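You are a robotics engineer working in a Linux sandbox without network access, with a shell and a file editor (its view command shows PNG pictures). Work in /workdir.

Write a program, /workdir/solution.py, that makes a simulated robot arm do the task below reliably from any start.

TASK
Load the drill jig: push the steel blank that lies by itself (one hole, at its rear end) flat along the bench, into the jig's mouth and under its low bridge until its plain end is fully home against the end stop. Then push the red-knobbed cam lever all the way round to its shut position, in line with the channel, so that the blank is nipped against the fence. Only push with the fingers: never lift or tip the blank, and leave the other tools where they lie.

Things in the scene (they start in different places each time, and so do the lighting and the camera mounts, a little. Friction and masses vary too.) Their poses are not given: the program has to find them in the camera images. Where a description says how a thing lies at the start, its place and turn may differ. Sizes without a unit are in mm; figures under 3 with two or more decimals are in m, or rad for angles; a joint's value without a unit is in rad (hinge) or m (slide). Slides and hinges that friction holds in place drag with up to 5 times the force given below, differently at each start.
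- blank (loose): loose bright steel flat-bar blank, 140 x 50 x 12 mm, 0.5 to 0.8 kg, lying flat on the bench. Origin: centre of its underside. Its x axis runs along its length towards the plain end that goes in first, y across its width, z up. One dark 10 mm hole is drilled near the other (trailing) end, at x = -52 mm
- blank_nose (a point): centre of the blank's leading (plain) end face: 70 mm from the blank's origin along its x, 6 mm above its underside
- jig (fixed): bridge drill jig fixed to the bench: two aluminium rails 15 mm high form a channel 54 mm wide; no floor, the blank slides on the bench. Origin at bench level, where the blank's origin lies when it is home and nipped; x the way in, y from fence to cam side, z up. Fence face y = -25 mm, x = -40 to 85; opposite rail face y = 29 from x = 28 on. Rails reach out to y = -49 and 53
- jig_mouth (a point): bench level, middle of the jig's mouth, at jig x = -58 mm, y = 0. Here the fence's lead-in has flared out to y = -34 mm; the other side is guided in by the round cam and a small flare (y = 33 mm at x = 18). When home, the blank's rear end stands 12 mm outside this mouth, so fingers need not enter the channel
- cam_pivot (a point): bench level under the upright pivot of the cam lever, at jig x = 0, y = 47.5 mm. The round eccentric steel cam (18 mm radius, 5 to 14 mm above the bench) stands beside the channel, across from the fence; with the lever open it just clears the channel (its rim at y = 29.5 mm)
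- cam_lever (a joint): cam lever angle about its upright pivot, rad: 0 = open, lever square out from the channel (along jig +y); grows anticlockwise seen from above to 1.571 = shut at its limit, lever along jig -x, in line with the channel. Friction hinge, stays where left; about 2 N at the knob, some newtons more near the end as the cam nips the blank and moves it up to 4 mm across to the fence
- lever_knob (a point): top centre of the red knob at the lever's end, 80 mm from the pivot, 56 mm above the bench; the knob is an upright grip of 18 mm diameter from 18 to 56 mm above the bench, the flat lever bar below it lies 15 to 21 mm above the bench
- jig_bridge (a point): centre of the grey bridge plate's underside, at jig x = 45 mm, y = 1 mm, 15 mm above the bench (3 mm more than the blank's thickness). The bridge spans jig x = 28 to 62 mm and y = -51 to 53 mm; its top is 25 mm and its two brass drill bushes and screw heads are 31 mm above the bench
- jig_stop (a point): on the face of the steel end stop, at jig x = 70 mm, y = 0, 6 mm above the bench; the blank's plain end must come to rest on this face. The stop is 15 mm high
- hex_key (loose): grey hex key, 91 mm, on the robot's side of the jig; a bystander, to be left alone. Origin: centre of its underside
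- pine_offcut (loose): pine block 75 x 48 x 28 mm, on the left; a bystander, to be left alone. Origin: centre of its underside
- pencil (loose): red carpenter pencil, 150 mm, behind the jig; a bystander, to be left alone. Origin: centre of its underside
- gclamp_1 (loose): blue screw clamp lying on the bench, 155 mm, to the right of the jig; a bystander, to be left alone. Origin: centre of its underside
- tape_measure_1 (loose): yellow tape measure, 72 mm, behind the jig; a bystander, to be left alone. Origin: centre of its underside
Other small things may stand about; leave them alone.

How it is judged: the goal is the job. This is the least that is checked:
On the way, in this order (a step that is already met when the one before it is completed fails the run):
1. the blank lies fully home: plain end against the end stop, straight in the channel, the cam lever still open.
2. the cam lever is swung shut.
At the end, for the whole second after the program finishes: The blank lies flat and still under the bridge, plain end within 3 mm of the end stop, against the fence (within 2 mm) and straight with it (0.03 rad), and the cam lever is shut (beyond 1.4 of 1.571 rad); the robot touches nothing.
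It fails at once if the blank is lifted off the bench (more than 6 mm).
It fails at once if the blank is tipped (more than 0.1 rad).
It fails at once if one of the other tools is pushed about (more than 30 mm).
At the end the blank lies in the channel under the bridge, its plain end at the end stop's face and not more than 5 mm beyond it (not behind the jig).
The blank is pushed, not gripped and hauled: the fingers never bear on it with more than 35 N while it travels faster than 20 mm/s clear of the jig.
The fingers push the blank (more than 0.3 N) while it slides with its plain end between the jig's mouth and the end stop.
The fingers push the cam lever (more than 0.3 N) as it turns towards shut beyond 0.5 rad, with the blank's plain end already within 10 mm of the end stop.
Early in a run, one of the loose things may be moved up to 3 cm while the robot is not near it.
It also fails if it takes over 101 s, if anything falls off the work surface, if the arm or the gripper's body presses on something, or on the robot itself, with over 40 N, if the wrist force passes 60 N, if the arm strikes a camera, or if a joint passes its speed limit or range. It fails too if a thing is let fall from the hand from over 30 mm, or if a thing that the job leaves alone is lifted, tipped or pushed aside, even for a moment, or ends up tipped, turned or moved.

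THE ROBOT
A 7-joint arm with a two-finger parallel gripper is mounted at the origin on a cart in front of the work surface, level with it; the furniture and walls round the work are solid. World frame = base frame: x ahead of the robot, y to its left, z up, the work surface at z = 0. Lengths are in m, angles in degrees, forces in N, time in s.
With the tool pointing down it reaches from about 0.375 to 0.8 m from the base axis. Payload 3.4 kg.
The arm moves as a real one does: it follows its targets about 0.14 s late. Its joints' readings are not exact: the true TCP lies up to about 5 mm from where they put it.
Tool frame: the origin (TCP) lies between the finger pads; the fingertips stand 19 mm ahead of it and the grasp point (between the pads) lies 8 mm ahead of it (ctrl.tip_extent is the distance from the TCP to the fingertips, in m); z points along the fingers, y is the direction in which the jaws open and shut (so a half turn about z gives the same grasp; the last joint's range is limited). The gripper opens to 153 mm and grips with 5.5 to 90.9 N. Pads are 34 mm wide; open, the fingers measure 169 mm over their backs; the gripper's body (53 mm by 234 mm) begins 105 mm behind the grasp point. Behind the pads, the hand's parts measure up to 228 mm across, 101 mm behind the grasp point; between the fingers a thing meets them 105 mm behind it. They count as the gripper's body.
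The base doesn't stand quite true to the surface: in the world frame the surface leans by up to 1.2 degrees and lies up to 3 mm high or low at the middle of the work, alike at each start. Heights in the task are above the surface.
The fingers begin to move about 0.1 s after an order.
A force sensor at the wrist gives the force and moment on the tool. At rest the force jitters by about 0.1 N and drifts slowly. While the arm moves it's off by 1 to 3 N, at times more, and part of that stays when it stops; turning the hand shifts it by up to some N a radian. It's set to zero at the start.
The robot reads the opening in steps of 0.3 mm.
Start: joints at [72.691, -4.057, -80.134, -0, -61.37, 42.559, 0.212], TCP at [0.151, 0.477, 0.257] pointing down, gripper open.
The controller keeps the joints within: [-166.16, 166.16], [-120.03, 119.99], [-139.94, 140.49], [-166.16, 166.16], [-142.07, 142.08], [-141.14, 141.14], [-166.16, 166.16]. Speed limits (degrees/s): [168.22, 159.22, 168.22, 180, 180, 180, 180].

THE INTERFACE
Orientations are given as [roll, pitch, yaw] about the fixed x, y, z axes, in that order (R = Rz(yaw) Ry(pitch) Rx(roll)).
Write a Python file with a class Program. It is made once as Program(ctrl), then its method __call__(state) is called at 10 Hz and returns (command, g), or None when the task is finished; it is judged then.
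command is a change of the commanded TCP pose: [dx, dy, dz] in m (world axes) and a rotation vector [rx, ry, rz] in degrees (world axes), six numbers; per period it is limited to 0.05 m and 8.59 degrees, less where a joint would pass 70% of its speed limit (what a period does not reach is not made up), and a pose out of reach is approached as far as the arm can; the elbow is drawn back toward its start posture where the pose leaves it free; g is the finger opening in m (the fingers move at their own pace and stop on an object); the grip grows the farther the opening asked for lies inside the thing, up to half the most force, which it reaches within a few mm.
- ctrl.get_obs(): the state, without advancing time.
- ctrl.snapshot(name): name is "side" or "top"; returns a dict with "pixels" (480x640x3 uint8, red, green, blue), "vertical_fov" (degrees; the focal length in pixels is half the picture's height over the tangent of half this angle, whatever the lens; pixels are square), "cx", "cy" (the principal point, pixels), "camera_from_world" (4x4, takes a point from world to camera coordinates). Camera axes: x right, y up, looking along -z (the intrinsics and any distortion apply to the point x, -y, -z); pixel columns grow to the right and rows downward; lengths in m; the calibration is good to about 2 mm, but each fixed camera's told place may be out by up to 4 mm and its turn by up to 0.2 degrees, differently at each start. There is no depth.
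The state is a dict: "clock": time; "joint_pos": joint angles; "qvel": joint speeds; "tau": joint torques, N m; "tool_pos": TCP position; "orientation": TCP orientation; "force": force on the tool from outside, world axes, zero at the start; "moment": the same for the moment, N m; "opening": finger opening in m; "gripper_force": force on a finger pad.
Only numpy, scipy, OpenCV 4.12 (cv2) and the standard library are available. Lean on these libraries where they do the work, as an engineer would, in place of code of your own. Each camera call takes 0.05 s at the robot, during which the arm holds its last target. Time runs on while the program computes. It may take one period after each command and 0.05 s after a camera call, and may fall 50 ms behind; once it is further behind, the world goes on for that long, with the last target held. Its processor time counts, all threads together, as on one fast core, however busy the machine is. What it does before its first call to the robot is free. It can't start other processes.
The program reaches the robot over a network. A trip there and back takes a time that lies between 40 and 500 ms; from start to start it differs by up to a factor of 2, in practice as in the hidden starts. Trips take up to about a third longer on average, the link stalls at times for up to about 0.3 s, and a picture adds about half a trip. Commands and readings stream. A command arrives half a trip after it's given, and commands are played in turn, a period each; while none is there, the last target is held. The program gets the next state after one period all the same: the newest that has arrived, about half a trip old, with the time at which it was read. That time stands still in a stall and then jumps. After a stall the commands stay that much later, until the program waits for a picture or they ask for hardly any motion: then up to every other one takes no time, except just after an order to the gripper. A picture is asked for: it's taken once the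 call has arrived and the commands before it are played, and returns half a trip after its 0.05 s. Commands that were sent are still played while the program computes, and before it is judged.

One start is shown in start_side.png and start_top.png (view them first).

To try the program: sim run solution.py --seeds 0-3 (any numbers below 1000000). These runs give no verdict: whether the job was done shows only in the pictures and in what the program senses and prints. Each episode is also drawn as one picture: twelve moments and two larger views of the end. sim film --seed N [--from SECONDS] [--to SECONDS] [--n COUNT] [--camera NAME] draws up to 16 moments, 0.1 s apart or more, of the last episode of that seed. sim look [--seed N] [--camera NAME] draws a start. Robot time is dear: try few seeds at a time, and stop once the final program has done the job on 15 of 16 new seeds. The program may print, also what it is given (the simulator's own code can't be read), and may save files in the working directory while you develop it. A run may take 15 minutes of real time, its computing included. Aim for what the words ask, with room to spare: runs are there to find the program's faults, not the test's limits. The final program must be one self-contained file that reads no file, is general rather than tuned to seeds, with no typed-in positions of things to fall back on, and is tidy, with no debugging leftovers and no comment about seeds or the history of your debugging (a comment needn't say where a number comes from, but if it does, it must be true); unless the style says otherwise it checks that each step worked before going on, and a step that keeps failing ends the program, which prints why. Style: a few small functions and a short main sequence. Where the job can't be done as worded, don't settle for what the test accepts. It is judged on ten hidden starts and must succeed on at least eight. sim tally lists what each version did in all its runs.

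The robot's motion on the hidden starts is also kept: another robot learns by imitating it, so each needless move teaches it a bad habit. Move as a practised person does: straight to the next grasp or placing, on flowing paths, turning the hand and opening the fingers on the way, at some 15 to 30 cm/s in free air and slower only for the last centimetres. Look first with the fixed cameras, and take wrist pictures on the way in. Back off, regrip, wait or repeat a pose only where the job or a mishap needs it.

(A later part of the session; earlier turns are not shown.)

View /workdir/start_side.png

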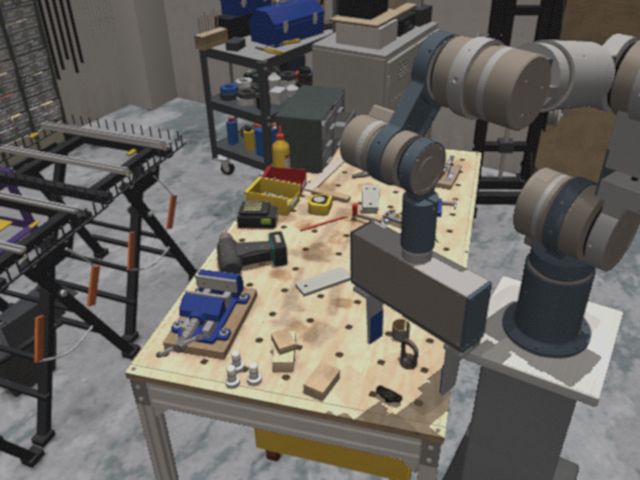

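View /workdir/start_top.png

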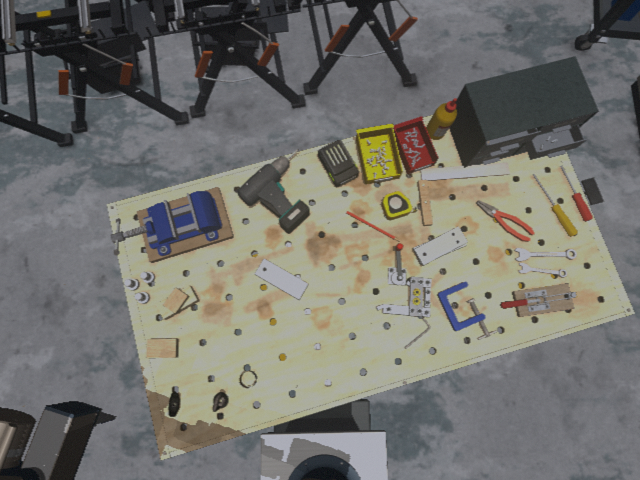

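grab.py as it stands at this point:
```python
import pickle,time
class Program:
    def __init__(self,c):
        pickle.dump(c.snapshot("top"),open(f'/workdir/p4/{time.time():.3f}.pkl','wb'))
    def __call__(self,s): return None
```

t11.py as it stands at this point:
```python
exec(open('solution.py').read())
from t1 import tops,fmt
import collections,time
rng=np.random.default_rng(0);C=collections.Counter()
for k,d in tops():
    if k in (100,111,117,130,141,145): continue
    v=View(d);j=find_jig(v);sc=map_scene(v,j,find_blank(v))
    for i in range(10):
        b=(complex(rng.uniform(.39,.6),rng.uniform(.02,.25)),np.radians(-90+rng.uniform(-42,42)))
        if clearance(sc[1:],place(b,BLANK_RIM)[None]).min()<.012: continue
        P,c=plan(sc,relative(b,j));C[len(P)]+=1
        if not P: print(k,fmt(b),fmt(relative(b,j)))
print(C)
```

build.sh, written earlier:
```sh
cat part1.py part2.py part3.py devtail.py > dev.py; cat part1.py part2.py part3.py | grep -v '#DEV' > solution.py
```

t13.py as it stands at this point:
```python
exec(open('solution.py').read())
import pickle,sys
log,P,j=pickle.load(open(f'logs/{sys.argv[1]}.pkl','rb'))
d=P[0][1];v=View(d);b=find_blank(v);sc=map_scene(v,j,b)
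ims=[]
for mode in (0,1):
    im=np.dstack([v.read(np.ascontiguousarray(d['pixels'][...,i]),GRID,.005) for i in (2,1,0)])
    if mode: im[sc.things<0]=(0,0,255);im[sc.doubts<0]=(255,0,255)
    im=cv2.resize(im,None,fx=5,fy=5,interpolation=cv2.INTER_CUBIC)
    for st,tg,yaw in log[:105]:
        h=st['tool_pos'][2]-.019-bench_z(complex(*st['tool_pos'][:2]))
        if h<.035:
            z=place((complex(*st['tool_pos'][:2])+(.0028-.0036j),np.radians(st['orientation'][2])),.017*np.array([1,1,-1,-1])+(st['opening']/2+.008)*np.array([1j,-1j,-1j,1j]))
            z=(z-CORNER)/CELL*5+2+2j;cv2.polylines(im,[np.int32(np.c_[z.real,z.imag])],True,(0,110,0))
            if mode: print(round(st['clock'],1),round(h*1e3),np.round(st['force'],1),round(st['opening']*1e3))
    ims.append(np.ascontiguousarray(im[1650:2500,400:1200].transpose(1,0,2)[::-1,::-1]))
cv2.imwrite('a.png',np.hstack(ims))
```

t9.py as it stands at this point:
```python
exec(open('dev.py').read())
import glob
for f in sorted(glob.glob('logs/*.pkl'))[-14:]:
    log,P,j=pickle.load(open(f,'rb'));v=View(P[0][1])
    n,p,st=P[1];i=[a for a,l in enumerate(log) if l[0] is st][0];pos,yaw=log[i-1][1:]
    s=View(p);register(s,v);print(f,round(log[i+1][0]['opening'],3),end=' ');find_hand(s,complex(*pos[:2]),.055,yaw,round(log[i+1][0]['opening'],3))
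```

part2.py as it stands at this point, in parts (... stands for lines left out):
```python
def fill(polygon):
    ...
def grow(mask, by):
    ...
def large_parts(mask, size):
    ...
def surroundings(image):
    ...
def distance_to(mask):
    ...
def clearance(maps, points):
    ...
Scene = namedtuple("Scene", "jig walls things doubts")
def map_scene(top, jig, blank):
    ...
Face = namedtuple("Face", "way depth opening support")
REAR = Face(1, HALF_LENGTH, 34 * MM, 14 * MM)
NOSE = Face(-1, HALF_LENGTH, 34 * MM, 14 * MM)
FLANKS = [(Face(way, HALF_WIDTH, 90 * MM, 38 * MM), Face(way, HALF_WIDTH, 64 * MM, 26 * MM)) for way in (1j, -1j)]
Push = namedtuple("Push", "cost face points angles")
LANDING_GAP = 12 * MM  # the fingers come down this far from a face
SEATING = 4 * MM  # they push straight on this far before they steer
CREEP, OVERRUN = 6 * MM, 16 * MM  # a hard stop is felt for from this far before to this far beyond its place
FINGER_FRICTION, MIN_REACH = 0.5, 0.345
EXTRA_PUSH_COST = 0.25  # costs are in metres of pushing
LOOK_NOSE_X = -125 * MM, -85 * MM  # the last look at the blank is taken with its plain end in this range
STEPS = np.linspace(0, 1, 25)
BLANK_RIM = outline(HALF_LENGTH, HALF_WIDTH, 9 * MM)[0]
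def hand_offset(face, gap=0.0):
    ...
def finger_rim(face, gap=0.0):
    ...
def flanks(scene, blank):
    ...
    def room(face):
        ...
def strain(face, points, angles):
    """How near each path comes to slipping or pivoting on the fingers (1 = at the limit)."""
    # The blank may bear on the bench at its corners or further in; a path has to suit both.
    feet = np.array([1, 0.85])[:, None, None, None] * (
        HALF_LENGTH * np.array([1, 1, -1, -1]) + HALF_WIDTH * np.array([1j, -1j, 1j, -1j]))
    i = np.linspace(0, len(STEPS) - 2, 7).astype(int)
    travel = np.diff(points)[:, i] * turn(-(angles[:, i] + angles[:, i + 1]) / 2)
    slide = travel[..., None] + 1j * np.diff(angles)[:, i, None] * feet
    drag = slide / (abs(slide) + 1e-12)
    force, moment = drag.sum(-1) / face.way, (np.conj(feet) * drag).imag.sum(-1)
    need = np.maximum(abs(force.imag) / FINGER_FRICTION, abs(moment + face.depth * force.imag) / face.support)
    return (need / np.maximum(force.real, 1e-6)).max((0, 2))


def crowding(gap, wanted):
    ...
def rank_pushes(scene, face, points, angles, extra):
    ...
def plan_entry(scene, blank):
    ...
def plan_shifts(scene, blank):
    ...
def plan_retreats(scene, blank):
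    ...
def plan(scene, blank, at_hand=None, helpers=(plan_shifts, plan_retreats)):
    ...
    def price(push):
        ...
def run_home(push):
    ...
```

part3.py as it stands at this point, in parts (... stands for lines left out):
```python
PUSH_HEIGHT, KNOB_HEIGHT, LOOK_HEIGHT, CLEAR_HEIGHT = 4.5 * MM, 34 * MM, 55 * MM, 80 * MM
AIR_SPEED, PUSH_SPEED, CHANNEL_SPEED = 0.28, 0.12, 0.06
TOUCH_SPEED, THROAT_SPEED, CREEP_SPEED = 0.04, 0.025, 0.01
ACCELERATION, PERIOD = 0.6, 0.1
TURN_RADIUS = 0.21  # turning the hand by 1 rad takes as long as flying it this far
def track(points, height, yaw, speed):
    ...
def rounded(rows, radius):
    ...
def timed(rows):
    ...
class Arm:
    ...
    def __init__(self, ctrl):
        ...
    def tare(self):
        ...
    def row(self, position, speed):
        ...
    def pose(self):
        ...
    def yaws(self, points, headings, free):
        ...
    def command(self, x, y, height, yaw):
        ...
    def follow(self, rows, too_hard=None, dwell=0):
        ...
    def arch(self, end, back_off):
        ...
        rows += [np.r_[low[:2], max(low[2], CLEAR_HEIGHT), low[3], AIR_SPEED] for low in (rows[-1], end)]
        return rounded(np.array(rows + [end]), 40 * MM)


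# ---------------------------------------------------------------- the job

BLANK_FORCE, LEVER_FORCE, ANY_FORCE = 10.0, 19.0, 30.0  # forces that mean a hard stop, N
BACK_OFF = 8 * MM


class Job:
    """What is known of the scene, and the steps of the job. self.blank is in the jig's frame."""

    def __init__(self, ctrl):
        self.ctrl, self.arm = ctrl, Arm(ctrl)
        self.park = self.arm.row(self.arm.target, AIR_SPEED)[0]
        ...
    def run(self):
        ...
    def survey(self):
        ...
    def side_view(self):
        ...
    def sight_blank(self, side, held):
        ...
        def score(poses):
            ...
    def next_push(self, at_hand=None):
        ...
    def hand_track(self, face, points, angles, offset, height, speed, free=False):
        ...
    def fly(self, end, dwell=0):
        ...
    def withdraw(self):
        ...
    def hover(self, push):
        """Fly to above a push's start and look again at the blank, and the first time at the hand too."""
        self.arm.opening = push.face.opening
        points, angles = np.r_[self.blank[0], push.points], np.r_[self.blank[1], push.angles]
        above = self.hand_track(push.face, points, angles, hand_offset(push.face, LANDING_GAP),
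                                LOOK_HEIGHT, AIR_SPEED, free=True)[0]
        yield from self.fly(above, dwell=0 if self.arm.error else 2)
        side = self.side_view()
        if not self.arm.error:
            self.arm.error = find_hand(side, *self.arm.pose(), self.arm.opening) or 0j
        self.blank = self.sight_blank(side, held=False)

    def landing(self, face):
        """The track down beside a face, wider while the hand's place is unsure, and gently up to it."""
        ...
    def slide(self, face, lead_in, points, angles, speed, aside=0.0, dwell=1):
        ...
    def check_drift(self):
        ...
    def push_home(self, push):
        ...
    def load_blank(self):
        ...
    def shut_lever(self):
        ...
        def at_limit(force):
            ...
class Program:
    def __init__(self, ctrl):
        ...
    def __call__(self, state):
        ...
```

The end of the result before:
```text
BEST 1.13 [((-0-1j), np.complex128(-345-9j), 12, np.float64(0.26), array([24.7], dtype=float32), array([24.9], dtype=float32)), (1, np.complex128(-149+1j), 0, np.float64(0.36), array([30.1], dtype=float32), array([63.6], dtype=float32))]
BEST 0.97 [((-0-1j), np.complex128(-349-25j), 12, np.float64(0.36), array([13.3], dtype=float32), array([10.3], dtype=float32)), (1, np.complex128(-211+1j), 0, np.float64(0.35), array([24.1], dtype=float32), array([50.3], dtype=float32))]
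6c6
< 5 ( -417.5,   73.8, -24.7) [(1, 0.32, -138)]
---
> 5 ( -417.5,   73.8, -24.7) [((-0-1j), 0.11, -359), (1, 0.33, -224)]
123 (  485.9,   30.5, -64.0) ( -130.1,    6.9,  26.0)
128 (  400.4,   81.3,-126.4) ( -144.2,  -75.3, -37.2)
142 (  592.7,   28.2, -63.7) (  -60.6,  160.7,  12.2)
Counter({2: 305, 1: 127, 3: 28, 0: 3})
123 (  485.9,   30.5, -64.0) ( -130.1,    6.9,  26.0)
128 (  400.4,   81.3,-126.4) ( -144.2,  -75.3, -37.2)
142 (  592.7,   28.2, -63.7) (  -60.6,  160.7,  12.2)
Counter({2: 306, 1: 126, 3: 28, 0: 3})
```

```bash
cd /workdir && sim run dev.py --seeds 4011 | tail -18; sim run dev.py --seeds 5 | tail -18; sim tally | tail -1
```

```text
  peaks (forces smoothed over 0.04 s; joint_speed as a share of its limit): {'wrist_N': 35.59, 'joint_speed': 0.48}
  printed:
    LOG 20166559
    plan (-380.6+69.4j) 23.3 [((-0-1j), 0.45), (1, 0.41)]
    sight [-13.+14.3j   0. +0.j ] (-12.8+14.2j) 0.64 61
    plan (-398+77.4j) 23.3 [((-0-1j), 0.47), (1, 0.3)]
    plan (-350-24.5j) 12.0 [(1, 0.3)]
    hand (3-4.4j) 0.94
    sight [ 0.6-2.j -0.9+0.j] (0.2-1.2j) 0.63 48
    plan (-349.6-25.7j) 12.0 [(1, 0.3)]
    sight [-0.1-3.3j  1.1+0.j ] (-0-3.8j) 0.61 22
    home True (4.6+0.7j)
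    lever True 1.52
    The blank is home and the lever is shut.
    T 22.075
    END hole off (0.2-0.1j) lever 1.58
seed 4011 drawn, picture: /workdir/pics/film_129_4011.png
1 run
  peaks (forces smoothed over 0.04 s; joint_speed as a share of its limit): {'wrist_N': 34.99, 'joint_speed': 0.45}
  printed:
    LOG 20201636
    plan (-417.5+73.8j) -24.7 [((-0-1j), 0.11), (1, 0.33)]
    hand (-4-5.9j) 0.94
    sight [1. -0.2j 0.8+0.j ] (0.9-0.2j) 0.6 70
    plan (-416.8+73.2j) -24.7 [((-0-1j), 0.13), (1, 0.33)]
    plan (-428.8+50.5j) -24.0 [(1, 0.33)]
    sight [-0.5-3.2j -0.1+0.j ] (-0.6-3.1j) 0.63 67
    plan (-430.6+47.9j) -24.0 [(1, 0.34)]
    sight [-0.1+4.2j  0.4+0.j ] (-0+4.3j) 0.79 14
    home True (6+0.9j)
    lever True 1.59
    The blank is home and the lever is shut.
    T 23.3833
    END hole off (1-0.9j) lever 1.595
seed 5 drawn, picture: /workdir/pics/film_130_5.png
1 run
The program as it stands hasn't run.
```

```bash
cd /workdir && sim tally | tail -3; sim run solution.py --seeds 5000-5007 2>&1 | grep -v "^  printed" 
```

```text
version 23, tr4011.py: 1 runs, on seeds 4011; peak wrist force 32 N, highest fall 0 mm, largest shift of a thing to be left alone 1 mm
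version 24, dev.py: 2 runs, on seeds 5,4011; peak wrist force 36 N, highest fall 0 mm, largest shift of a thing to be left alone 0 mm
The program as it stands hasn't run.
seed 5000: ran (2.43 s, 0.94 s of it while the program computed)
  peaks (forces smoothed over 0.04 s; joint_speed as a share of its limit): {'wrist_N': 0.03, 'joint_speed': 0.0}
    Stopped: the blank cannot reach the jig without moving something that must be left alone
seed 5001: ran (22.62 s, 0.35 s of it while the program computed)
  peaks (forces smoothed over 0.04 s; joint_speed as a share of its limit): {'wrist_N': 30.66, 'joint_speed': 0.38}
    The blank is home and the lever is shut.
seed 5002: ran (21.89 s, 0.42 s of it while the program computed)
  peaks (forces smoothed over 0.04 s; joint_speed as a share of its limit): {'wrist_N': 35.21, 'joint_speed': 0.46}
    The blank is home and the lever is shut.
seed 5003: ran (21.58 s, 0.28 s of it while the program computed)
  peaks (forces smoothed over 0.04 s; joint_speed as a share of its limit): {'wrist_N': 36.23, 'joint_speed': 0.38}
    The blank is home and the lever is shut.
seed 5004: ran (18.11 s, 0.28 s of it while the program computed)
  peaks (forces smoothed over 0.04 s; joint_speed as a share of its limit): {'wrist_N': 28.69, 'joint_speed': 0.38}
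    The blank is home and the lever is shut.
seed 5005: ran (19.49 s, 0.26 s of it while the program computed)
  peaks (forces smoothed over 0.04 s; joint_speed as a share of its limit): {'wrist_N': 40.23, 'joint_speed': 0.39}
    The blank is home and the lever is shut.
seed 5006: ran (25.3 s, 0.82 s of it while the program computed)
  peaks (forces smoothed over 0.04 s; joint_speed as a share of its limit): {'wrist_N': 3.36, 'joint_speed': 0.38}
    Stopped: the blank cannot reach the jig without moving something that must be left alone
seed 5007: ran (24.82 s, 0.37 s of it while the program computed)
  peaks (forces smoothed over 0.04 s; joint_speed as a share of its limit): {'wrist_N': 31.52, 'joint_speed': 0.48}
    The blank is home and the lever is shut.
seed 5001 drawn, picture: /workdir/pics/film_138_5001.png
seed 5002 drawn, picture: /workdir/pics/film_138_5002.png
seed 5003 drawn, picture: /workdir/pics/film_138_5003.png
seed 5004 drawn, picture: /workdir/pics/film_138_5004.png
seed 5005 drawn, picture: /workdir/pics/film_138_5005.png
seed 5006 drawn, picture: /workdir/pics/film_138_5006.png
seed 5007 drawn, picture: /workdir/pics/film_138_5007.png
8 run
```

View /workdir/pics/film_138_5006.png

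```bash
cd /workdir && sim tally | tail -1; rm p4/*; for s in 5000 5006; do sim run grab.py --seeds $s >/dev/null; done; cat > t15.py <<'E'
exec(open('solution.py').read())
import pickle,glob
ims=[]
for k,f in enumerate(sorted(glob.glob('p4/*.pkl'))):
    d=pickle.load(open(f,'rb'))
    v=View(d);j=find_jig(v);b=find_blank(v);sc=map_scene(v,j,b);P,c=plan(sc,relative(b,j));print(relative(b,j),c,[(p.face.way,p.face.opening,np.round(p.points[-1]*1e3),round(p.angles[-1],2),round(p.cost,2)) for p in P])
    row=[]
    for mode in (0,1):
        im=np.dstack([v.read(np.ascontiguousarray(d['pixels'][...,i]),GRID,.005) for i in (2,1,0)])
        if mode: im[sc.things<0]=(0,0,255);im[sc.doubts<0]=(255,0,255)
        im=cv2.resize(im,None,fx=3,fy=3,interpolation=cv2.INTER_CUBIC)
        def poly(z,c): z=(z-CORNER)/CELL*3+1+1j;cv2.polylines(im,[np.int32(np.c_[z.real,z.imag])],True,c)
        poly(place(j,MM*np.array([70+25.5j,70-24.5j,-300-24.5j,-300+25.5j])),(255,255,0))
        for p in P*mode:
            for i in (0,8,16,24):
                w=(place(j,p.points[i])[0],j[1]+p.angles[i]);poly(place(w,MM*np.array([70+25j,70-25j,-70-25j,-70+25j])),(0,110,0) if p.face.way==1 else (200,0,0))
        row.append(np.ascontiguousarray(im[330:1330,130:780].transpose(1,0,2)[::-1,::-1]))
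    ims.append(np.hstack(row))
cv2.imwrite('a.png',np.vstack(ims))
E
python3 t15.py
```

View /workdir/a.png

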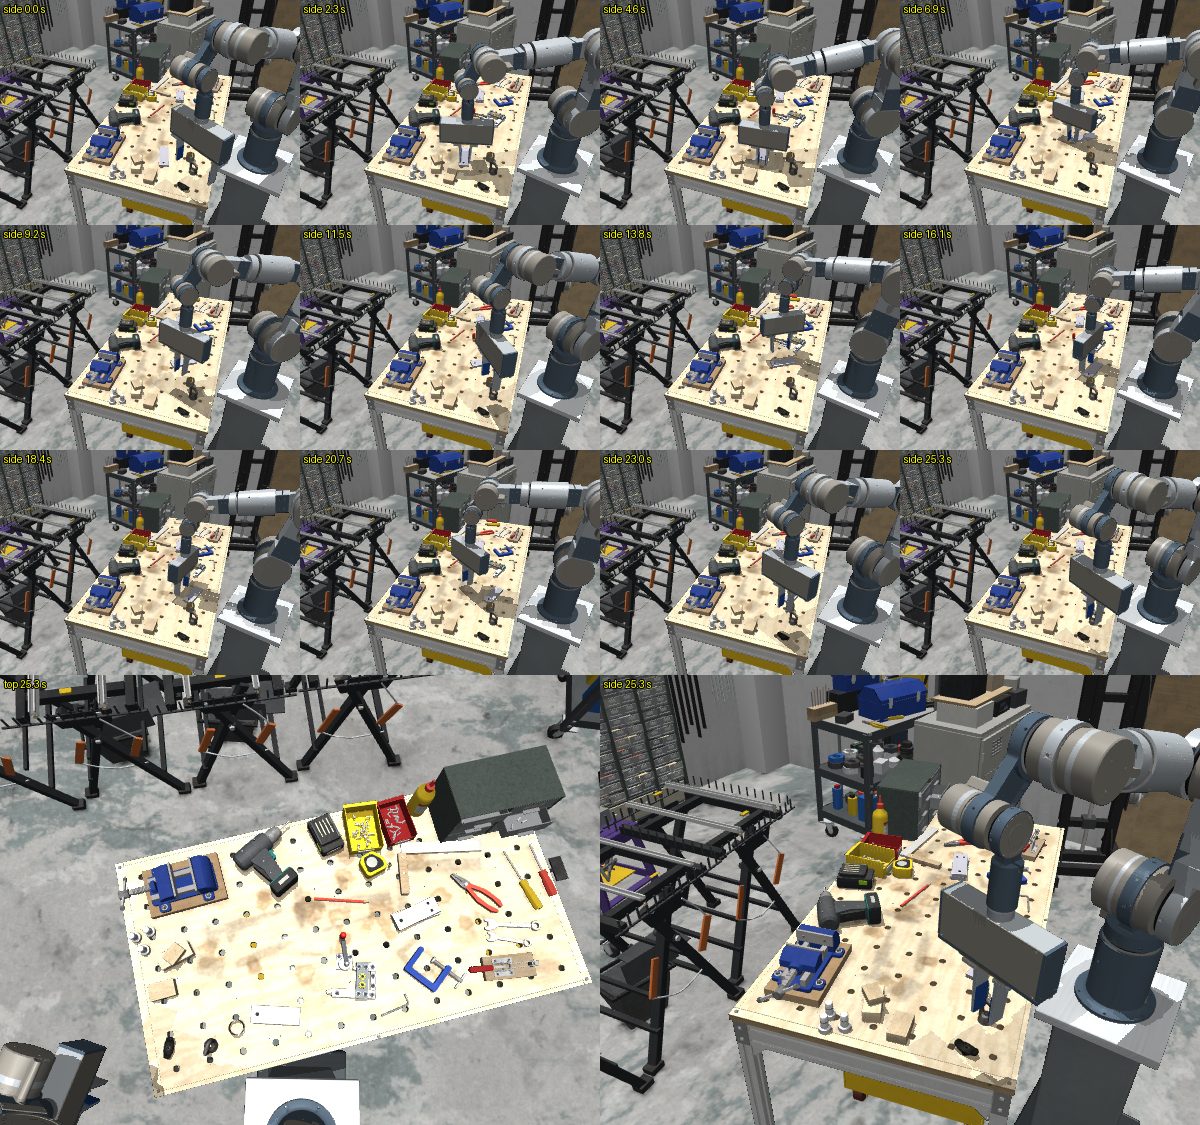

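```text
version 25, solution.py as it stands: 8 runs, on seeds 5000-5007; peak wrist force 40 N, highest fall 0 mm, largest shift of a thing to be left alone 0 mm
(np.complex128(-0.30810296819390603+0.09359448230016579j), np.float64(0.1454077029706917)) inf []
(np.complex128(-0.368408324390916-0.026295185486057325j), np.float64(0.5451586095714489)) 1.067553663423307 [(1, 0.034, np.complex128(-124+1j), np.float64(-0.0), np.float64(0.82))]
```

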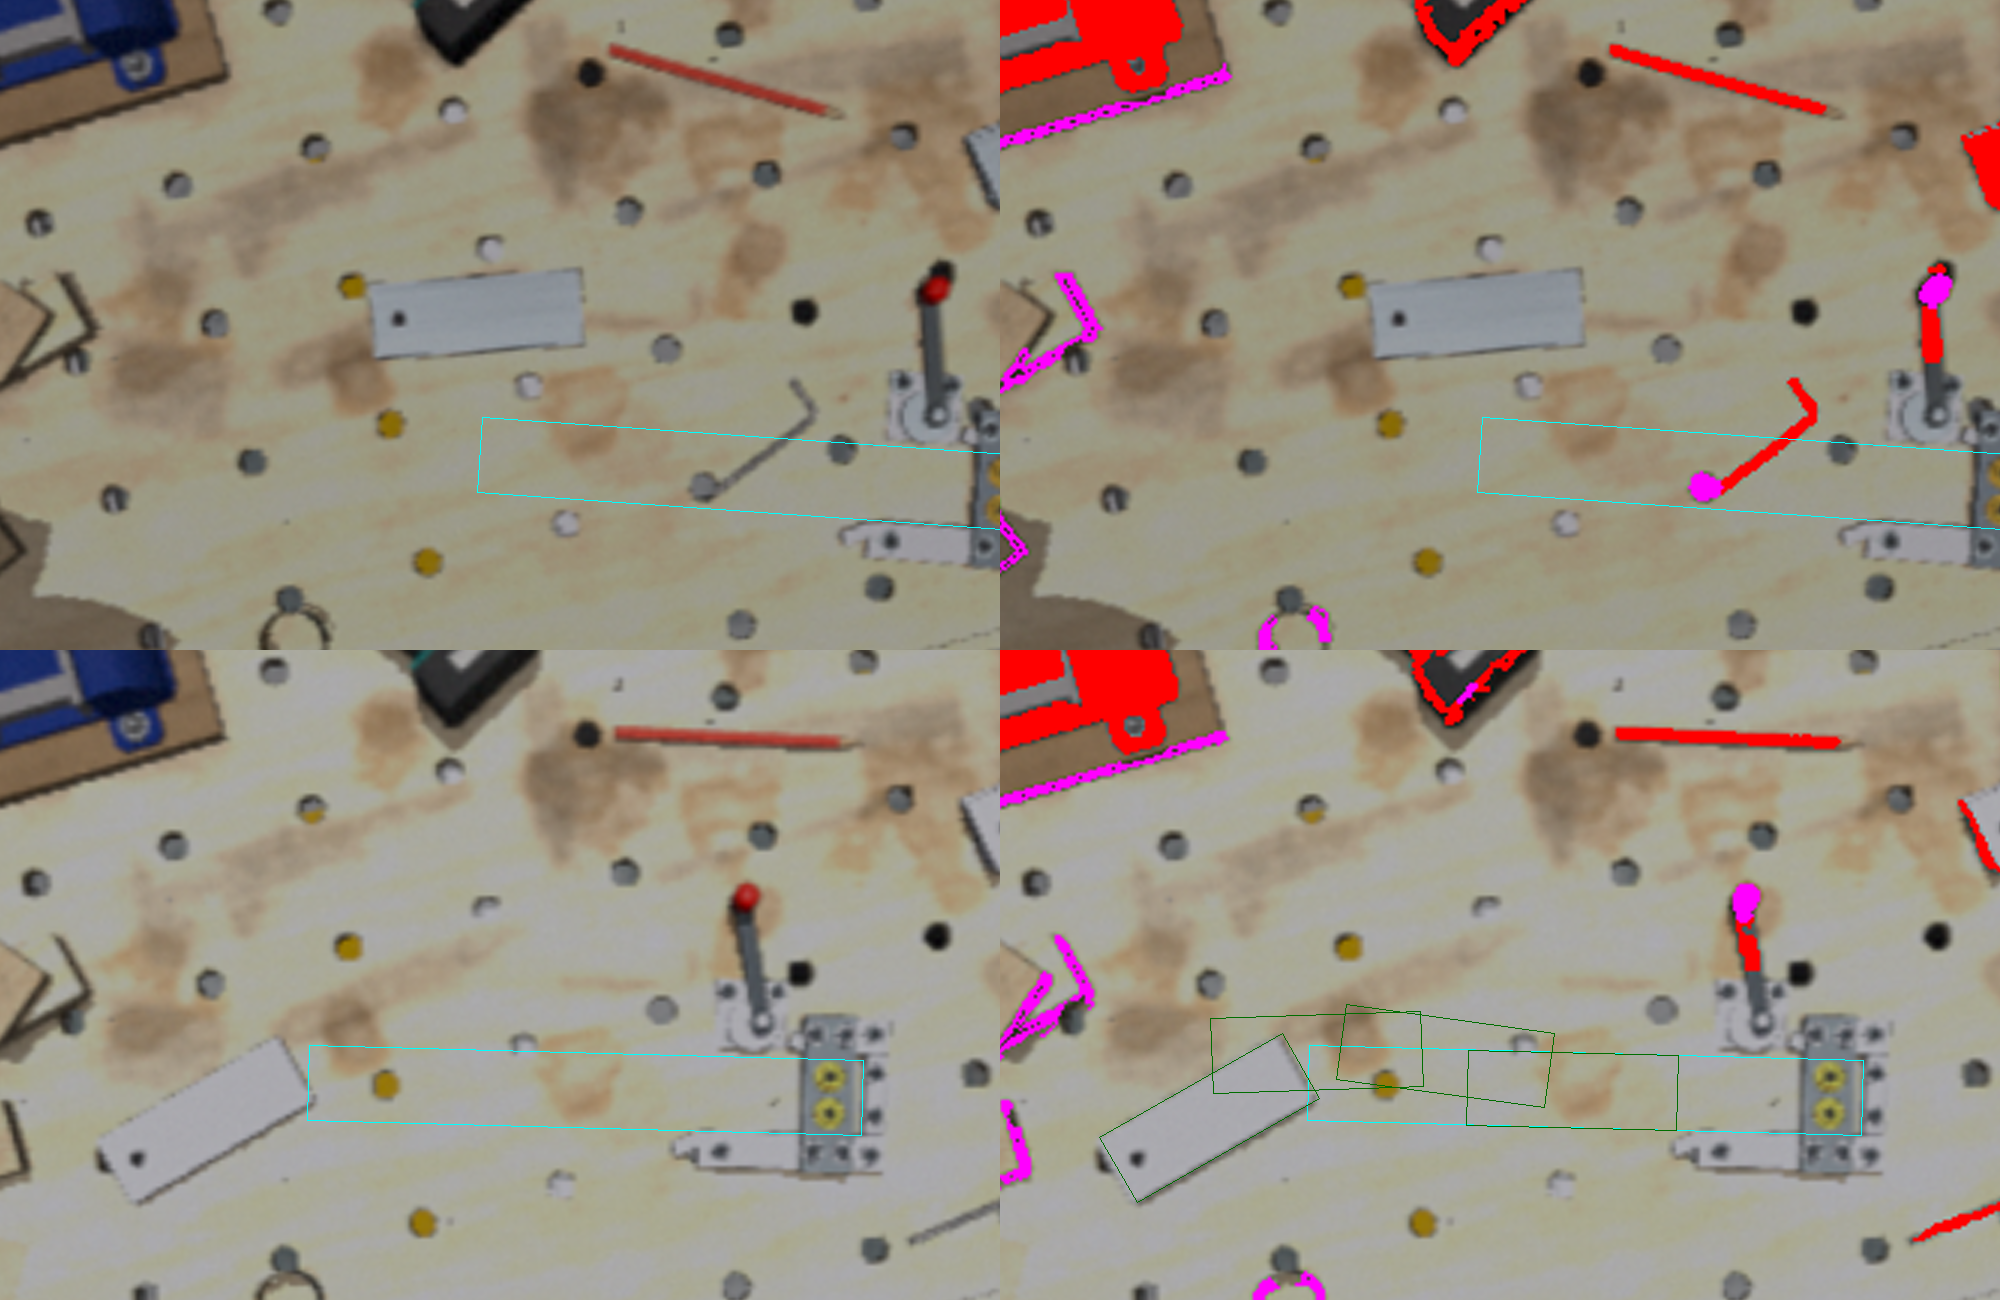

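```bash
cd /workdir && sim run dev.py --seeds 5006 | tee o5006.txt | tail -32; sim film --seed 5006 --from 3 --to 8 --n 16 --camera side
```

```text
seed 5006: ran (27.74 s, 0.75 s of it while the program computed)
  peaks (forces smoothed over 0.04 s; joint_speed as a share of its limit): {'wrist_N': 4.27, 'joint_speed': 0.38}
  printed:
    LOG 20353394
    plan (-368.4-26.3j) 31.2 [(1, 0.79)]
    hand (0.3-13.1j) 0.34
    sight [ 1.8-13.7j -3.2 +0.j ] (3.1-13.4j) 0.38 30
    plan (-358.8-36.2j) 31.2 [(1, 0.78)]
    sight [0. -1.6j 3.8+0.j ] -4.8j 0.13 18
    plan (-155.1+0.5j) 0.0 [(1, 0.0)]
    hand (-4.7+0j) 0.86
    sight [-21.1-38.1j -16.9 +0.j ] (-21.1-38.1j) 0.14 62
    plan (-173.7-32.1j) -38.9 [((-0-1j), 0.88), ((-0-1j), 0.0), (1, 0.0)]
    sight [ 1. +0.9j -0.5+0.j ] (1.4+1.2j) 0.47 70
    plan (-171.9-32.1j) -38.9 [((-0-1j), 0.88), ((-0-1j), 0.0), (1, 0.0)]
    plan (-198.5-107.5j) -0.0 [((-0-1j), 0.0), (1, 0.0)]
    sight [-0.4+0.9j -0.4+0.j ] (-0.3+1.1j) 0.47 70
    plan (-198.8-106.4j) 0.0 [((-0-1j), 0.0), (1, 0.0)]
    plan (-198.8+0.5j) 0.0 [(1, 0.0)]
    sight [-8.2-7.1j  1.1+0.j ] (-8.7-7j) 0.0 46
    Stopped: the blank cannot reach the jig without moving something that must be left alone
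    T 23.425
    END hole off (2.2+4.7j) lever 0.185
seed 5006 drawn, picture: /workdir/pics/film_141_5006.png
1 run
picture: /workdir/pics/part_1_5006.png
```

View /workdir/pics/part_1_5006.png

```bash
cd /workdir && cat > t16.py <<'E'
exec(open('solution.py').read())
import pickle,sys
log,P,j=pickle.load(open(f'logs/{sys.argv[1]}.pkl','rb'))
top=View(P[0][1]);b=find_blank(top);print([n for n,_,_ in P])
n,p,st=P[1];s=View(p);register(s,top);print('shift',s.shift*1e3)
u,v=s.project(np.array([b[0]]),.02);c=(float(u[0]),float(v[0]))
def crop(a): return cv2.resize(cv2.getRectSubPix(a,(140,110),c),None,fx=6,fy=6,interpolation=cv2.INTER_CUBIC)
A=crop(p['pixels'][...,::-1].copy());B=cv2.cvtColor(np.uint8(np.clip(crop(s.metal),0,1)*255),cv2.COLOR_GRAY2BGR)
uu,vv=s.project(place(b,MM*np.array([70+25j,70-25j,-70-25j,-70+25j])),.012)
for I in (A,B): cv2.polylines(I,[np.int32(np.c_[(uu-c[0]+70)*6,(vv-c[1]+55)*6])],True,(0,200,0))
cv2.imwrite('a.png',np.vstack([np.hstack([A,B]),cv2.resize(p['pixels'][...,::-1],(1680,1260))[300:1200]]))
E
python3 t16.py 20353394
```

View /workdir/a.png

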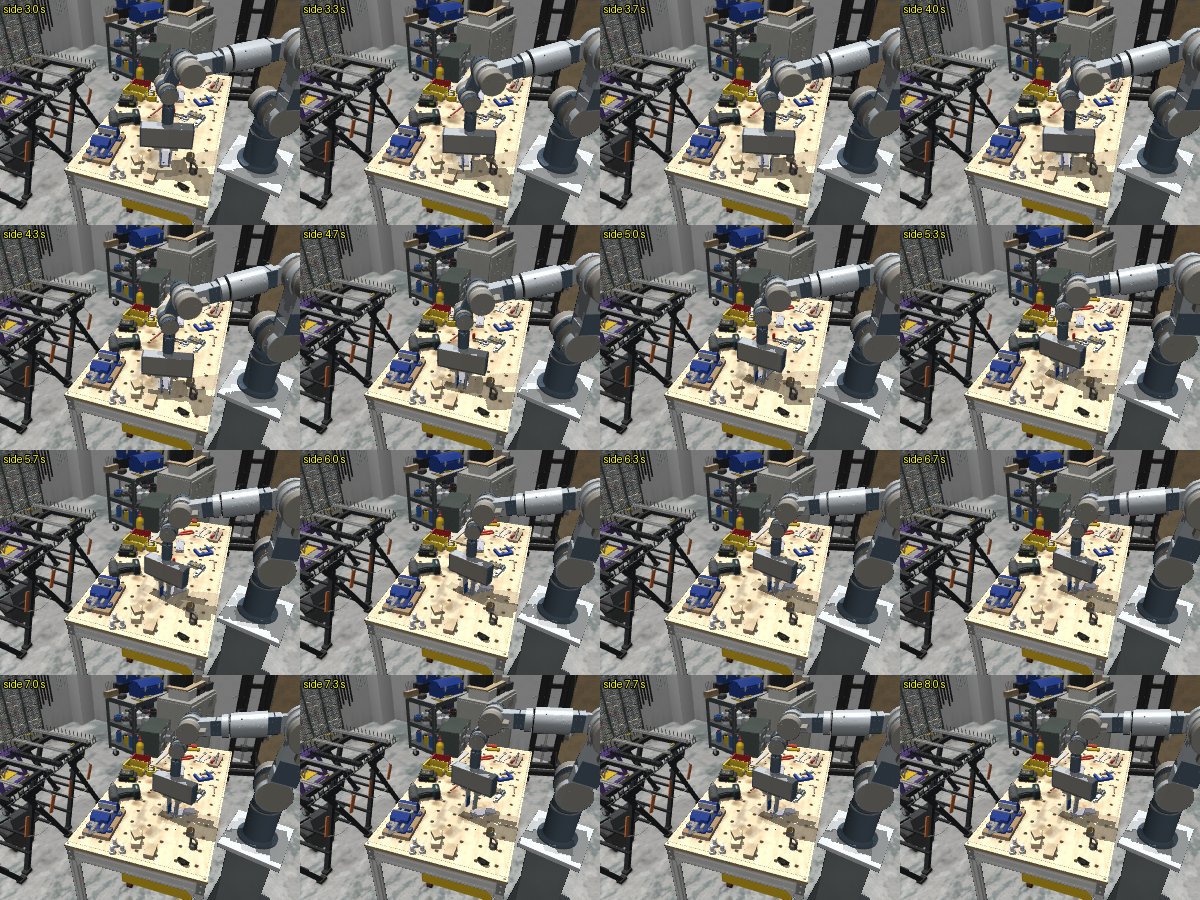

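```text
['top', 'side', 'side', 'side', 'top', 'side', 'side', 'side', 'top', 'top']
shift (-0.8888888888888888+1.3333333333333333j)
```

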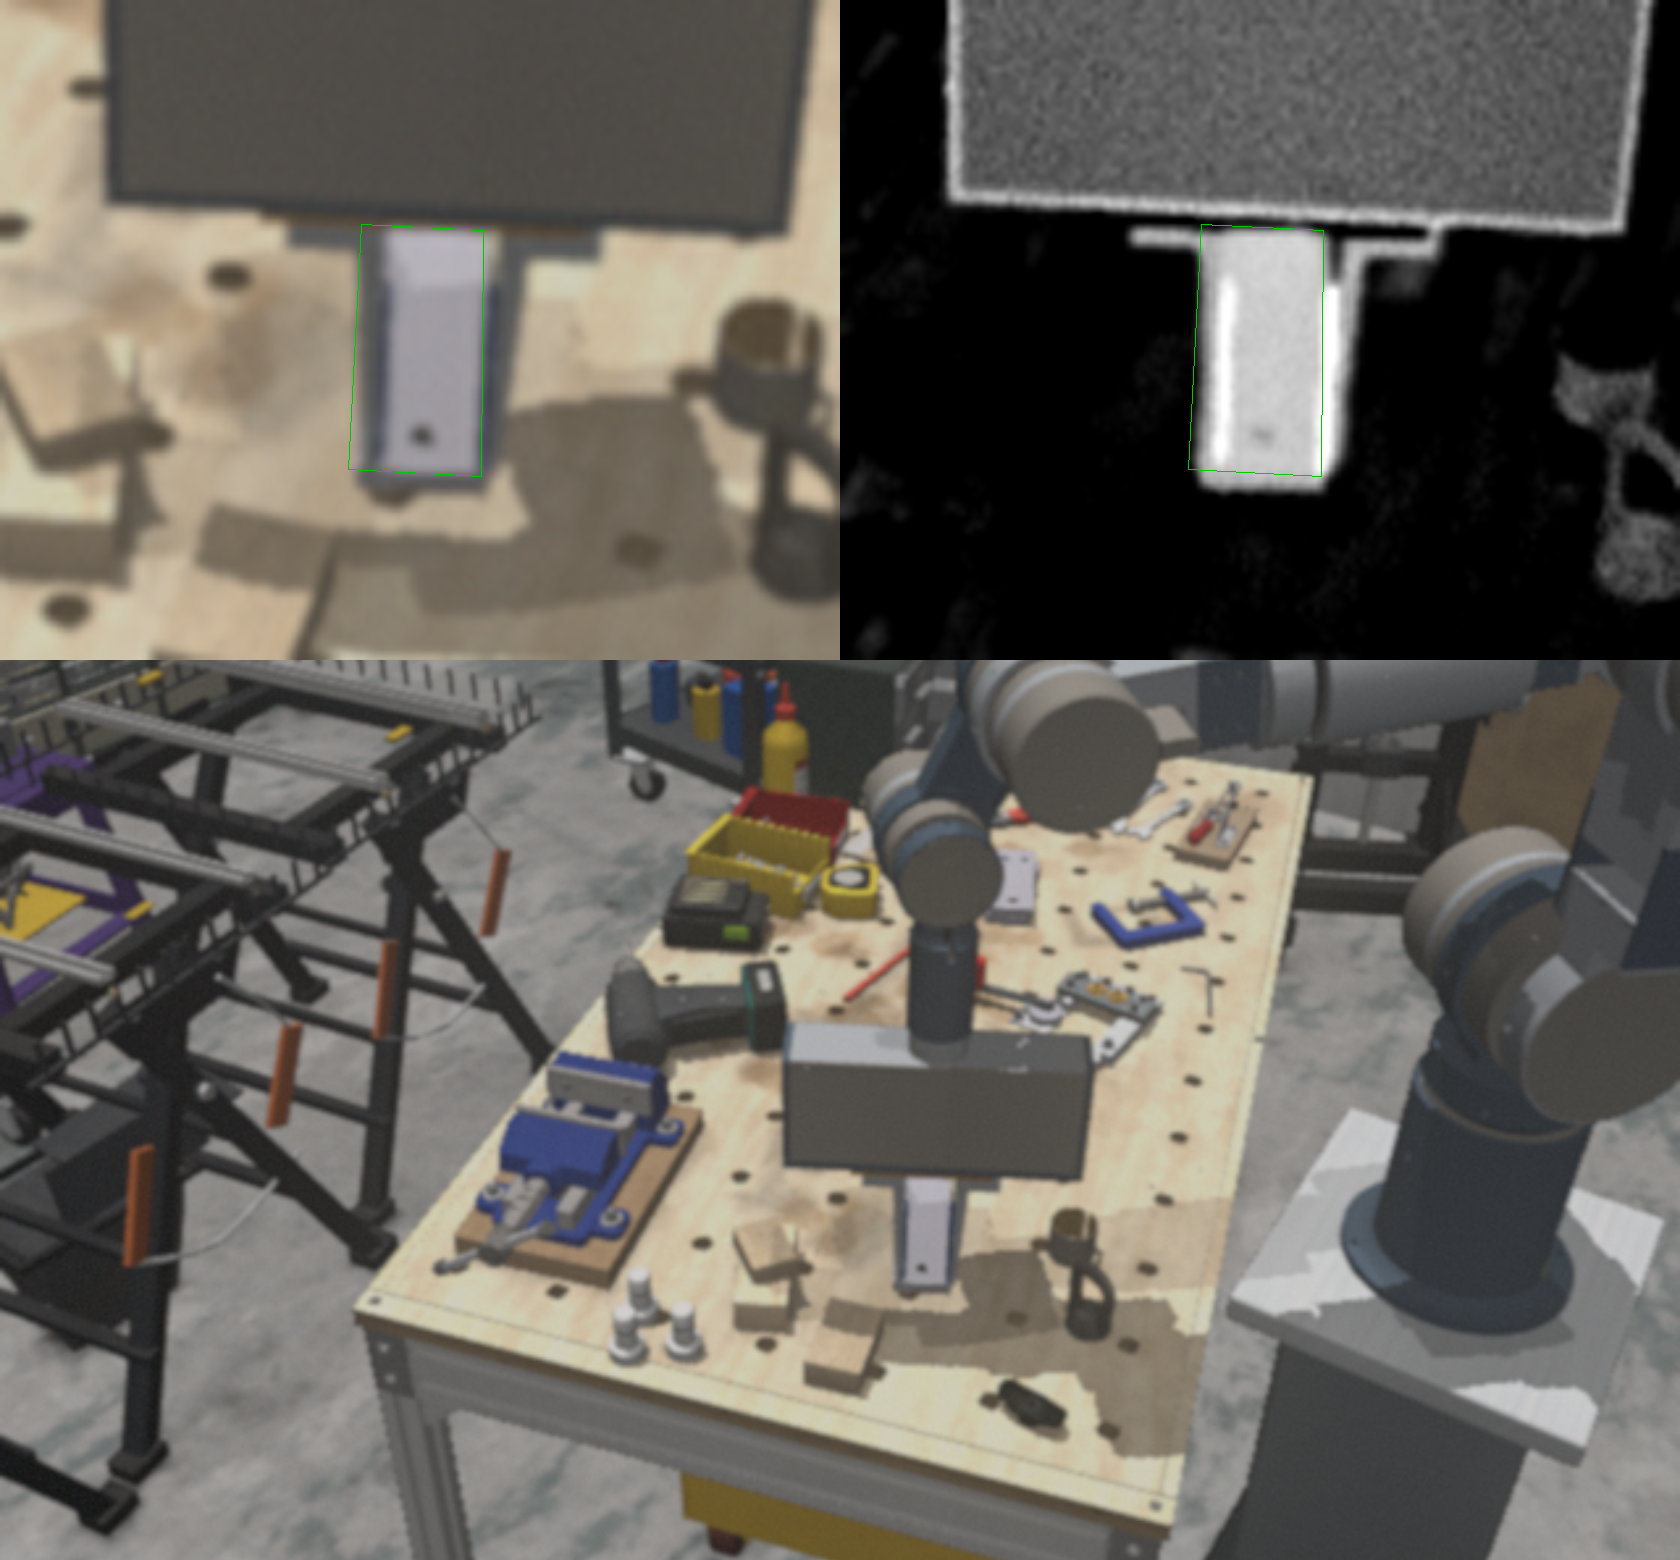

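```bash
cd /workdir && cat > t17.py <<'E'
exec(open('solution.py').read())
import pickle,sys,glob,os
log,P,j=pickle.load(open('logs/20353394.pkl','rb'))
ims=[]
for n,d,st in P:
    v=View(d)
    im=np.dstack([v.read(np.ascontiguousarray(d['pixels'][...,i]),GRID,.012) for i in (2,1,0)])
    im=cv2.resize(im,None,fx=2,fy=2,interpolation=cv2.INTER_CUBIC)
    if n=='top':
        try:
            b=find_blank(v);print(relative(b,j))
            z=(place(b,MM*np.array([70+25j,80,70-25j,-70-25j,-70+25j]))-CORNER)/CELL*2+.5+.5j;cv2.polylines(im,[np.int32(np.c_[z.real,z.imag])],True,(0,150,0))
        except Failure as e: print(e)
    im=np.ascontiguousarray(im[330:830,60:440].transpose(1,0,2)[::-1,::-1]);cv2.putText(im,n,(5,15),0,.55,(255,0,0),2);ims.append(im)
cv2.imwrite('a.png',np.vstack([np.hstack(ims[i:i+3]) for i in (0,3,6)]))
# first looks in all logs
pts,nor=outline(HALF_LENGTH,HALF_WIDTH,6*MM)
R=[]
for f in sorted(glob.glob('logs/*.pkl'),key=os.path.getmtime)[-70:]:
    try:
        log,P,j=pickle.load(open(f,'rb'));top=View(P[0][1]);b=find_blank(top);n,p,st=P[1]
        s=View(p);register(s,top)
    except Exception as e: continue
    pt=complex(*st['tool_pos'][:2]);hand=pt,np.radians(st['orientation'][2])
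    hide_hand(s,hand,st['tool_pos'][2]-.019-bench_z(pt),st['opening'])
    e=blank_edges(s,b);ok=np.isfinite(e)
    R.append((int((ok&(nor.imag!=0)).sum()),int((ok&(nor.imag>0)).sum()),int(ok.sum()),round(st['opening']*1e3),round(np.degrees(wrap(b[1]-np.angle(b[0]-complex(*s.eye[:2]))))),f))
for r in sorted(R)[:22]: print(r)
print(len(R),s.eye)
E
python3 t17.py
```

View /workdir/a.png

```text
(np.complex128(-0.368408324390916-0.026295185486057325j), np.float64(0.5451586095714489))
(np.complex128(-0.17370352073233308-0.03210708363529894j), np.float64(-0.678665951864468))
(np.complex128(-0.19986644891448382-0.10587079738155321j), np.float64(-0.005800043586679206))
(np.complex128(-0.19845911712110603-0.10708428088920709j), np.float64(0.005137456413320617))
(4, 1, 19, 34, -1, 'logs/18975888.pkl')
(4, 1, 19, 34, -1, 'logs/19282650.pkl')
(4, 2, 15, 34, 1, 'logs/20353394.pkl')
(22, 7, 32, 34, -7, 'logs/19719161.pkl')
(34, 9, 49, 34, -14, 'logs/18292396.pkl')
(34, 9, 53, 34, -19, 'logs/19641276.pkl')
(34, 24, 44, 34, 16, 'logs/18107593.pkl')
(35, 10, 50, 34, -14, 'logs/18366233.pkl')
(35, 16, 51, 90, -38, 'logs/18034556.pkl')
(36, 11, 46, 34, -18, 'logs/18292400.pkl')
(36, 11, 46, 34, -18, 'logs/18366131.pkl')
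(36, 11, 46, 34, -18, 'logs/18451178.pkl')
(36, 11, 56, 28, -26, 'logs/17804941.pkl')
(37, 12, 54, 28, -16, 'logs/17017260.pkl')
(37, 12, 57, 28, -28, 'logs/17381128.pkl')
(37, 12, 57, 28, -28, 'logs/17535439.pkl')
(38, 16, 58, 90, -50, 'logs/18975832.pkl')
(38, 16, 58, 90, -50, 'logs/19282697.pkl')
(39, 25, 54, 28, 9, 'logs/17536840.pkl')
(40, 25, 56, 34, 9, 'logs/19284053.pkl')
(42, 17, 62, 28, -45, 'logs/17535419.pkl')
(42, 17, 62, 90, -55, 'logs/17535454.pkl')
39 [-0.12264919  1.22117433  0.99786406]
```

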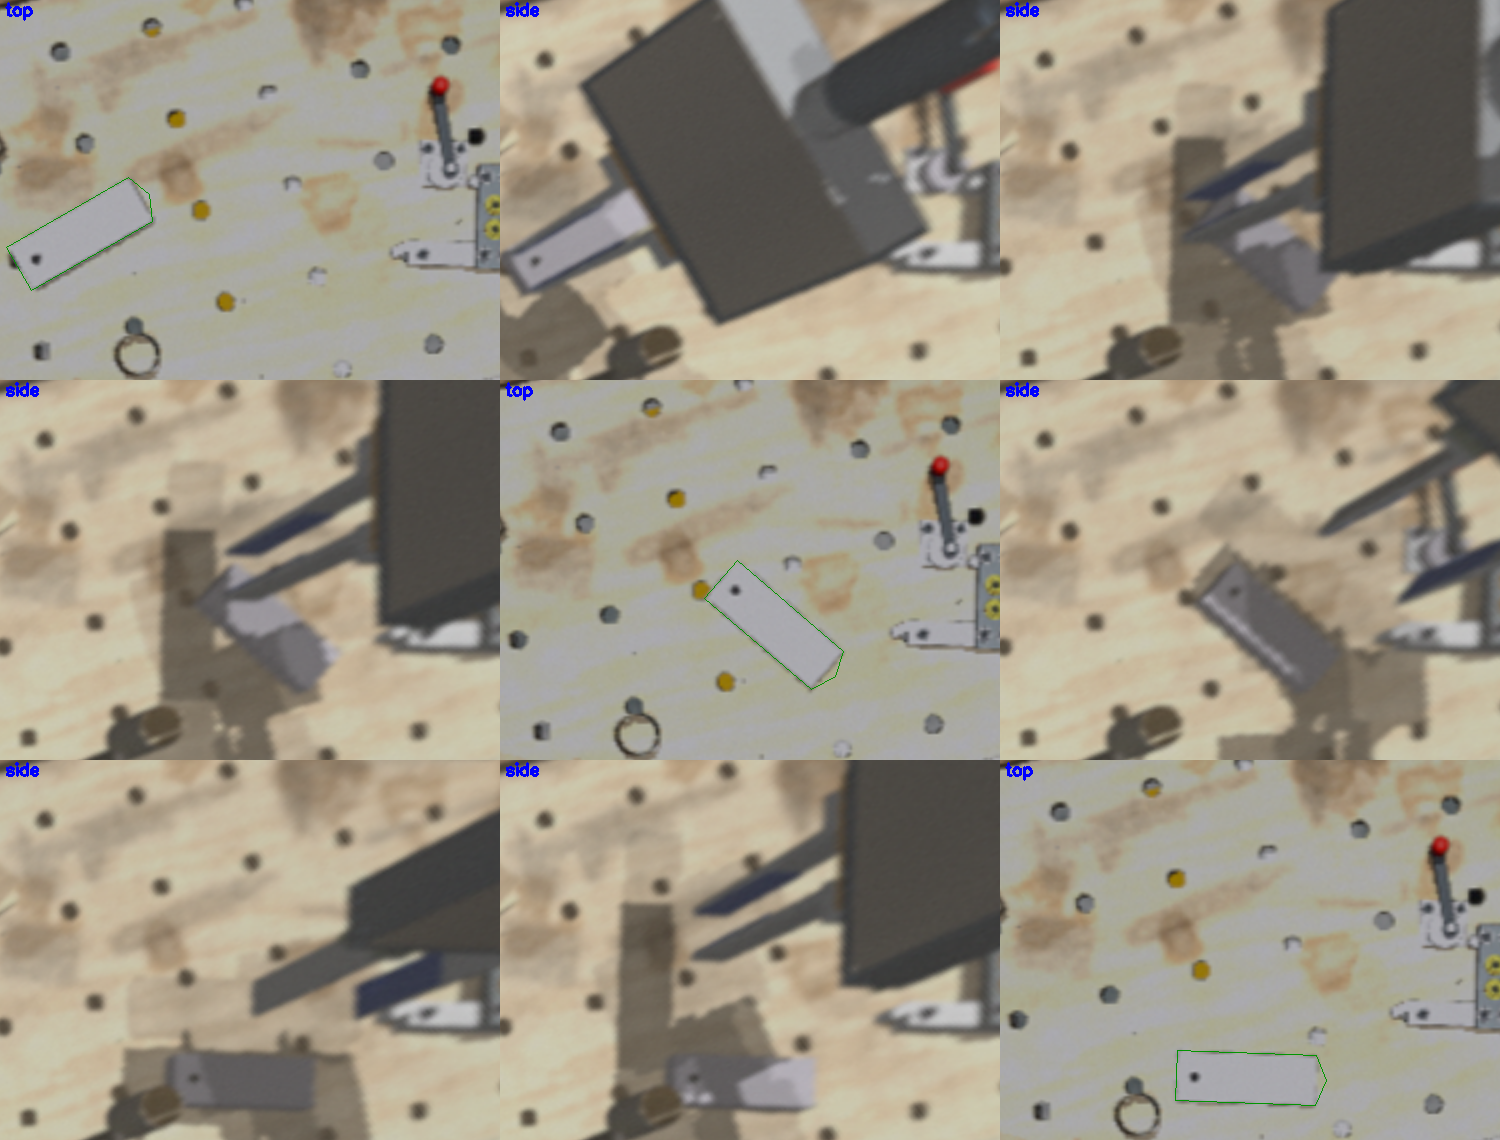

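```bash
cd /workdir && grep -n "def hover" -A16 part3.py && python3 - <<'E'
def sub(f,a,b):
    s=open(f).read();assert s.count(a)==1,(a,s.count(a));open(f,'w').write(s.replace(a,b))
sub('part2.py','    return (need / np.maximum(force.real, 1e-6)).max((0, 2))','    return np.where(force.real > 0, need / np.maximum(force.real, 1e-6), np.inf).max((0, 2))  # fingers cannot pull')
sub('part3.py','''        side = self.side_view()
        if not self.arm.error:''','''        side = self.side_view()
        sight_line = np.angle(complex(*above[:2]) - complex(*side.eye[:2]))
        if push.face is REAR and abs(wrap(self.jig[1] + self.blank[1] - sight_line)) < IN_LINE:
            self.arm.opening = PEEK_OPENING
            yield from self.arm.follow(above[None], dwell=4)
            side = self.side_view()
        if not self.arm.error:''')
sub('part3.py','BACK_OFF = 8 * MM\n','''BACK_OFF = 8 * MM
IN_LINE, PEEK_OPENING = 0.12, 80 * MM  # seen this nearly end on, the blank shows only between spread fingers
''')
E
sh build.sh; cp after.txt before.txt; python3 t3.py s > after.txt; diff <(sed 's/\] .*/]/' before.txt) <(sed 's/\] .*/]/' after.txt); python3 t11.py; sim run dev.py --seeds 5006 | tail -16;  sim run dev.py --seeds 3002 | tail -18
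```

```text
181:    def hover(self, push):
182-        """Fly to above a push's start and look again at the blank, and the first time at the hand too."""
183-        self.arm.opening = push.face.opening
184-        points, angles = np.r_[self.blank[0], push.points], np.r_[self.blank[1], push.angles]
185-        above = self.hand_track(push.face, points, angles, hand_offset(push.face, LANDING_GAP),
186-                                LOOK_HEIGHT, AIR_SPEED, free=True)[0]
187-        yield from self.fly(above, dwell=0 if self.arm.error else 2)
188-        side = self.side_view()
189-        if not self.arm.error:
190-            self.arm.error = find_hand(side, *self.arm.pose(), self.arm.opening) or 0j
191-        self.blank = self.sight_blank(side, held=False)
192-
193-    def landing(self, face):
194-        """The track down beside a face, wider while the hand's place is unsure, and gently up to it."""
195-        self.arm.tare()
196-        self.arm.opening = face.opening
197-        wide = LANDING_GAP + (0 if self.arm.error else 7 * MM)
123 (  485.9,   30.5, -64.0) ( -130.1,    6.9,  26.0)
128 (  400.4,   81.3,-126.4) ( -144.2,  -75.3, -37.2)
142 (  592.7,   28.2, -63.7) (  -60.6,  160.7,  12.2)
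Counter({2: 306, 1: 126, 3: 28, 0: 3})
seed 5006: ran (21.57 s, 0.3 s of it while the program computed)
  peaks (forces smoothed over 0.04 s; joint_speed as a share of its limit): {'wrist_N': 37.36, 'joint_speed': 0.38}
  printed:
    LOG 20546174
    plan (-368.4-26.3j) 31.2 [(1, 0.79)]
    hand (-3.2-3.4j) 0.37
    sight [3.2-2.1j 0.4+0.j ] (2.9-2.1j) 0.7 56
    plan (-364.8-26.6j) 31.2 [(1, 0.79)]
    sight [-0. +0.j  2.6+0.j] (-0-0.9j) 0.56 13
    home True (0.9+0.9j)
    lever True 1.505
    The blank is home and the lever is shut.
    T 17.725
    END hole off (0.1+0.7j) lever 1.57
seed 5006 drawn, picture: /workdir/pics/film_142_5006.png
1 run
    plan (-164.1+20.3j) 19.6 [(1j, 0.4), ((-0-1j), 0.35), (1, 0.0)]
    sight [-16.9+1.3j  -3.2+0.j ] (-16.1+2.4j) 0.54 60
    plan (-180+17.1j) 19.6 [(1j, 0.4), ((-0-1j), 0.0), (1, 0.0)]
    plan (-188.5+66.4j) 0.0 [((-0-1j), 0.0), (1, 0.0)]
    sight [-0.1-9.1j  0.7+0.j ] (0.1-9.3j) 0.56 70
    plan (-188.4+57.1j) 0.0 [((-0-1j), 0.0), (1, 0.0)]
    plan (-188+67.7j) 0.0 [((-0-1j), 0.0), (1, 0.0)]
    sight [-0.7-8.6j  2.7+0.j ] (0.3-9.1j) 0.51 70
    plan (-187.7+58.6j) 0.0 [((-0-1j), 0.0), (1, 0.0)]
    plan (-187.7+69.3j) 0.0 [((-0-1j), 0.0), (1, 0.0)]
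    sight [-1.4-9.j  4. +0.j] (-0.8-9.5j) 0.46 70
    plan (-188.5+59.8j) 0.0 [((-0-1j), 0.0), (1, 0.0)]
    plan (-188.5+70.6j) 0.0 [((-0-1j), 0.0), (1, 0.0)]
    Stopped: the blank would not go home
    T 25.35
    END hole off (-3.5+1.4j) lever 0.15
seed 3002 drawn, picture: /workdir/pics/film_143_3002.png
1 run
```

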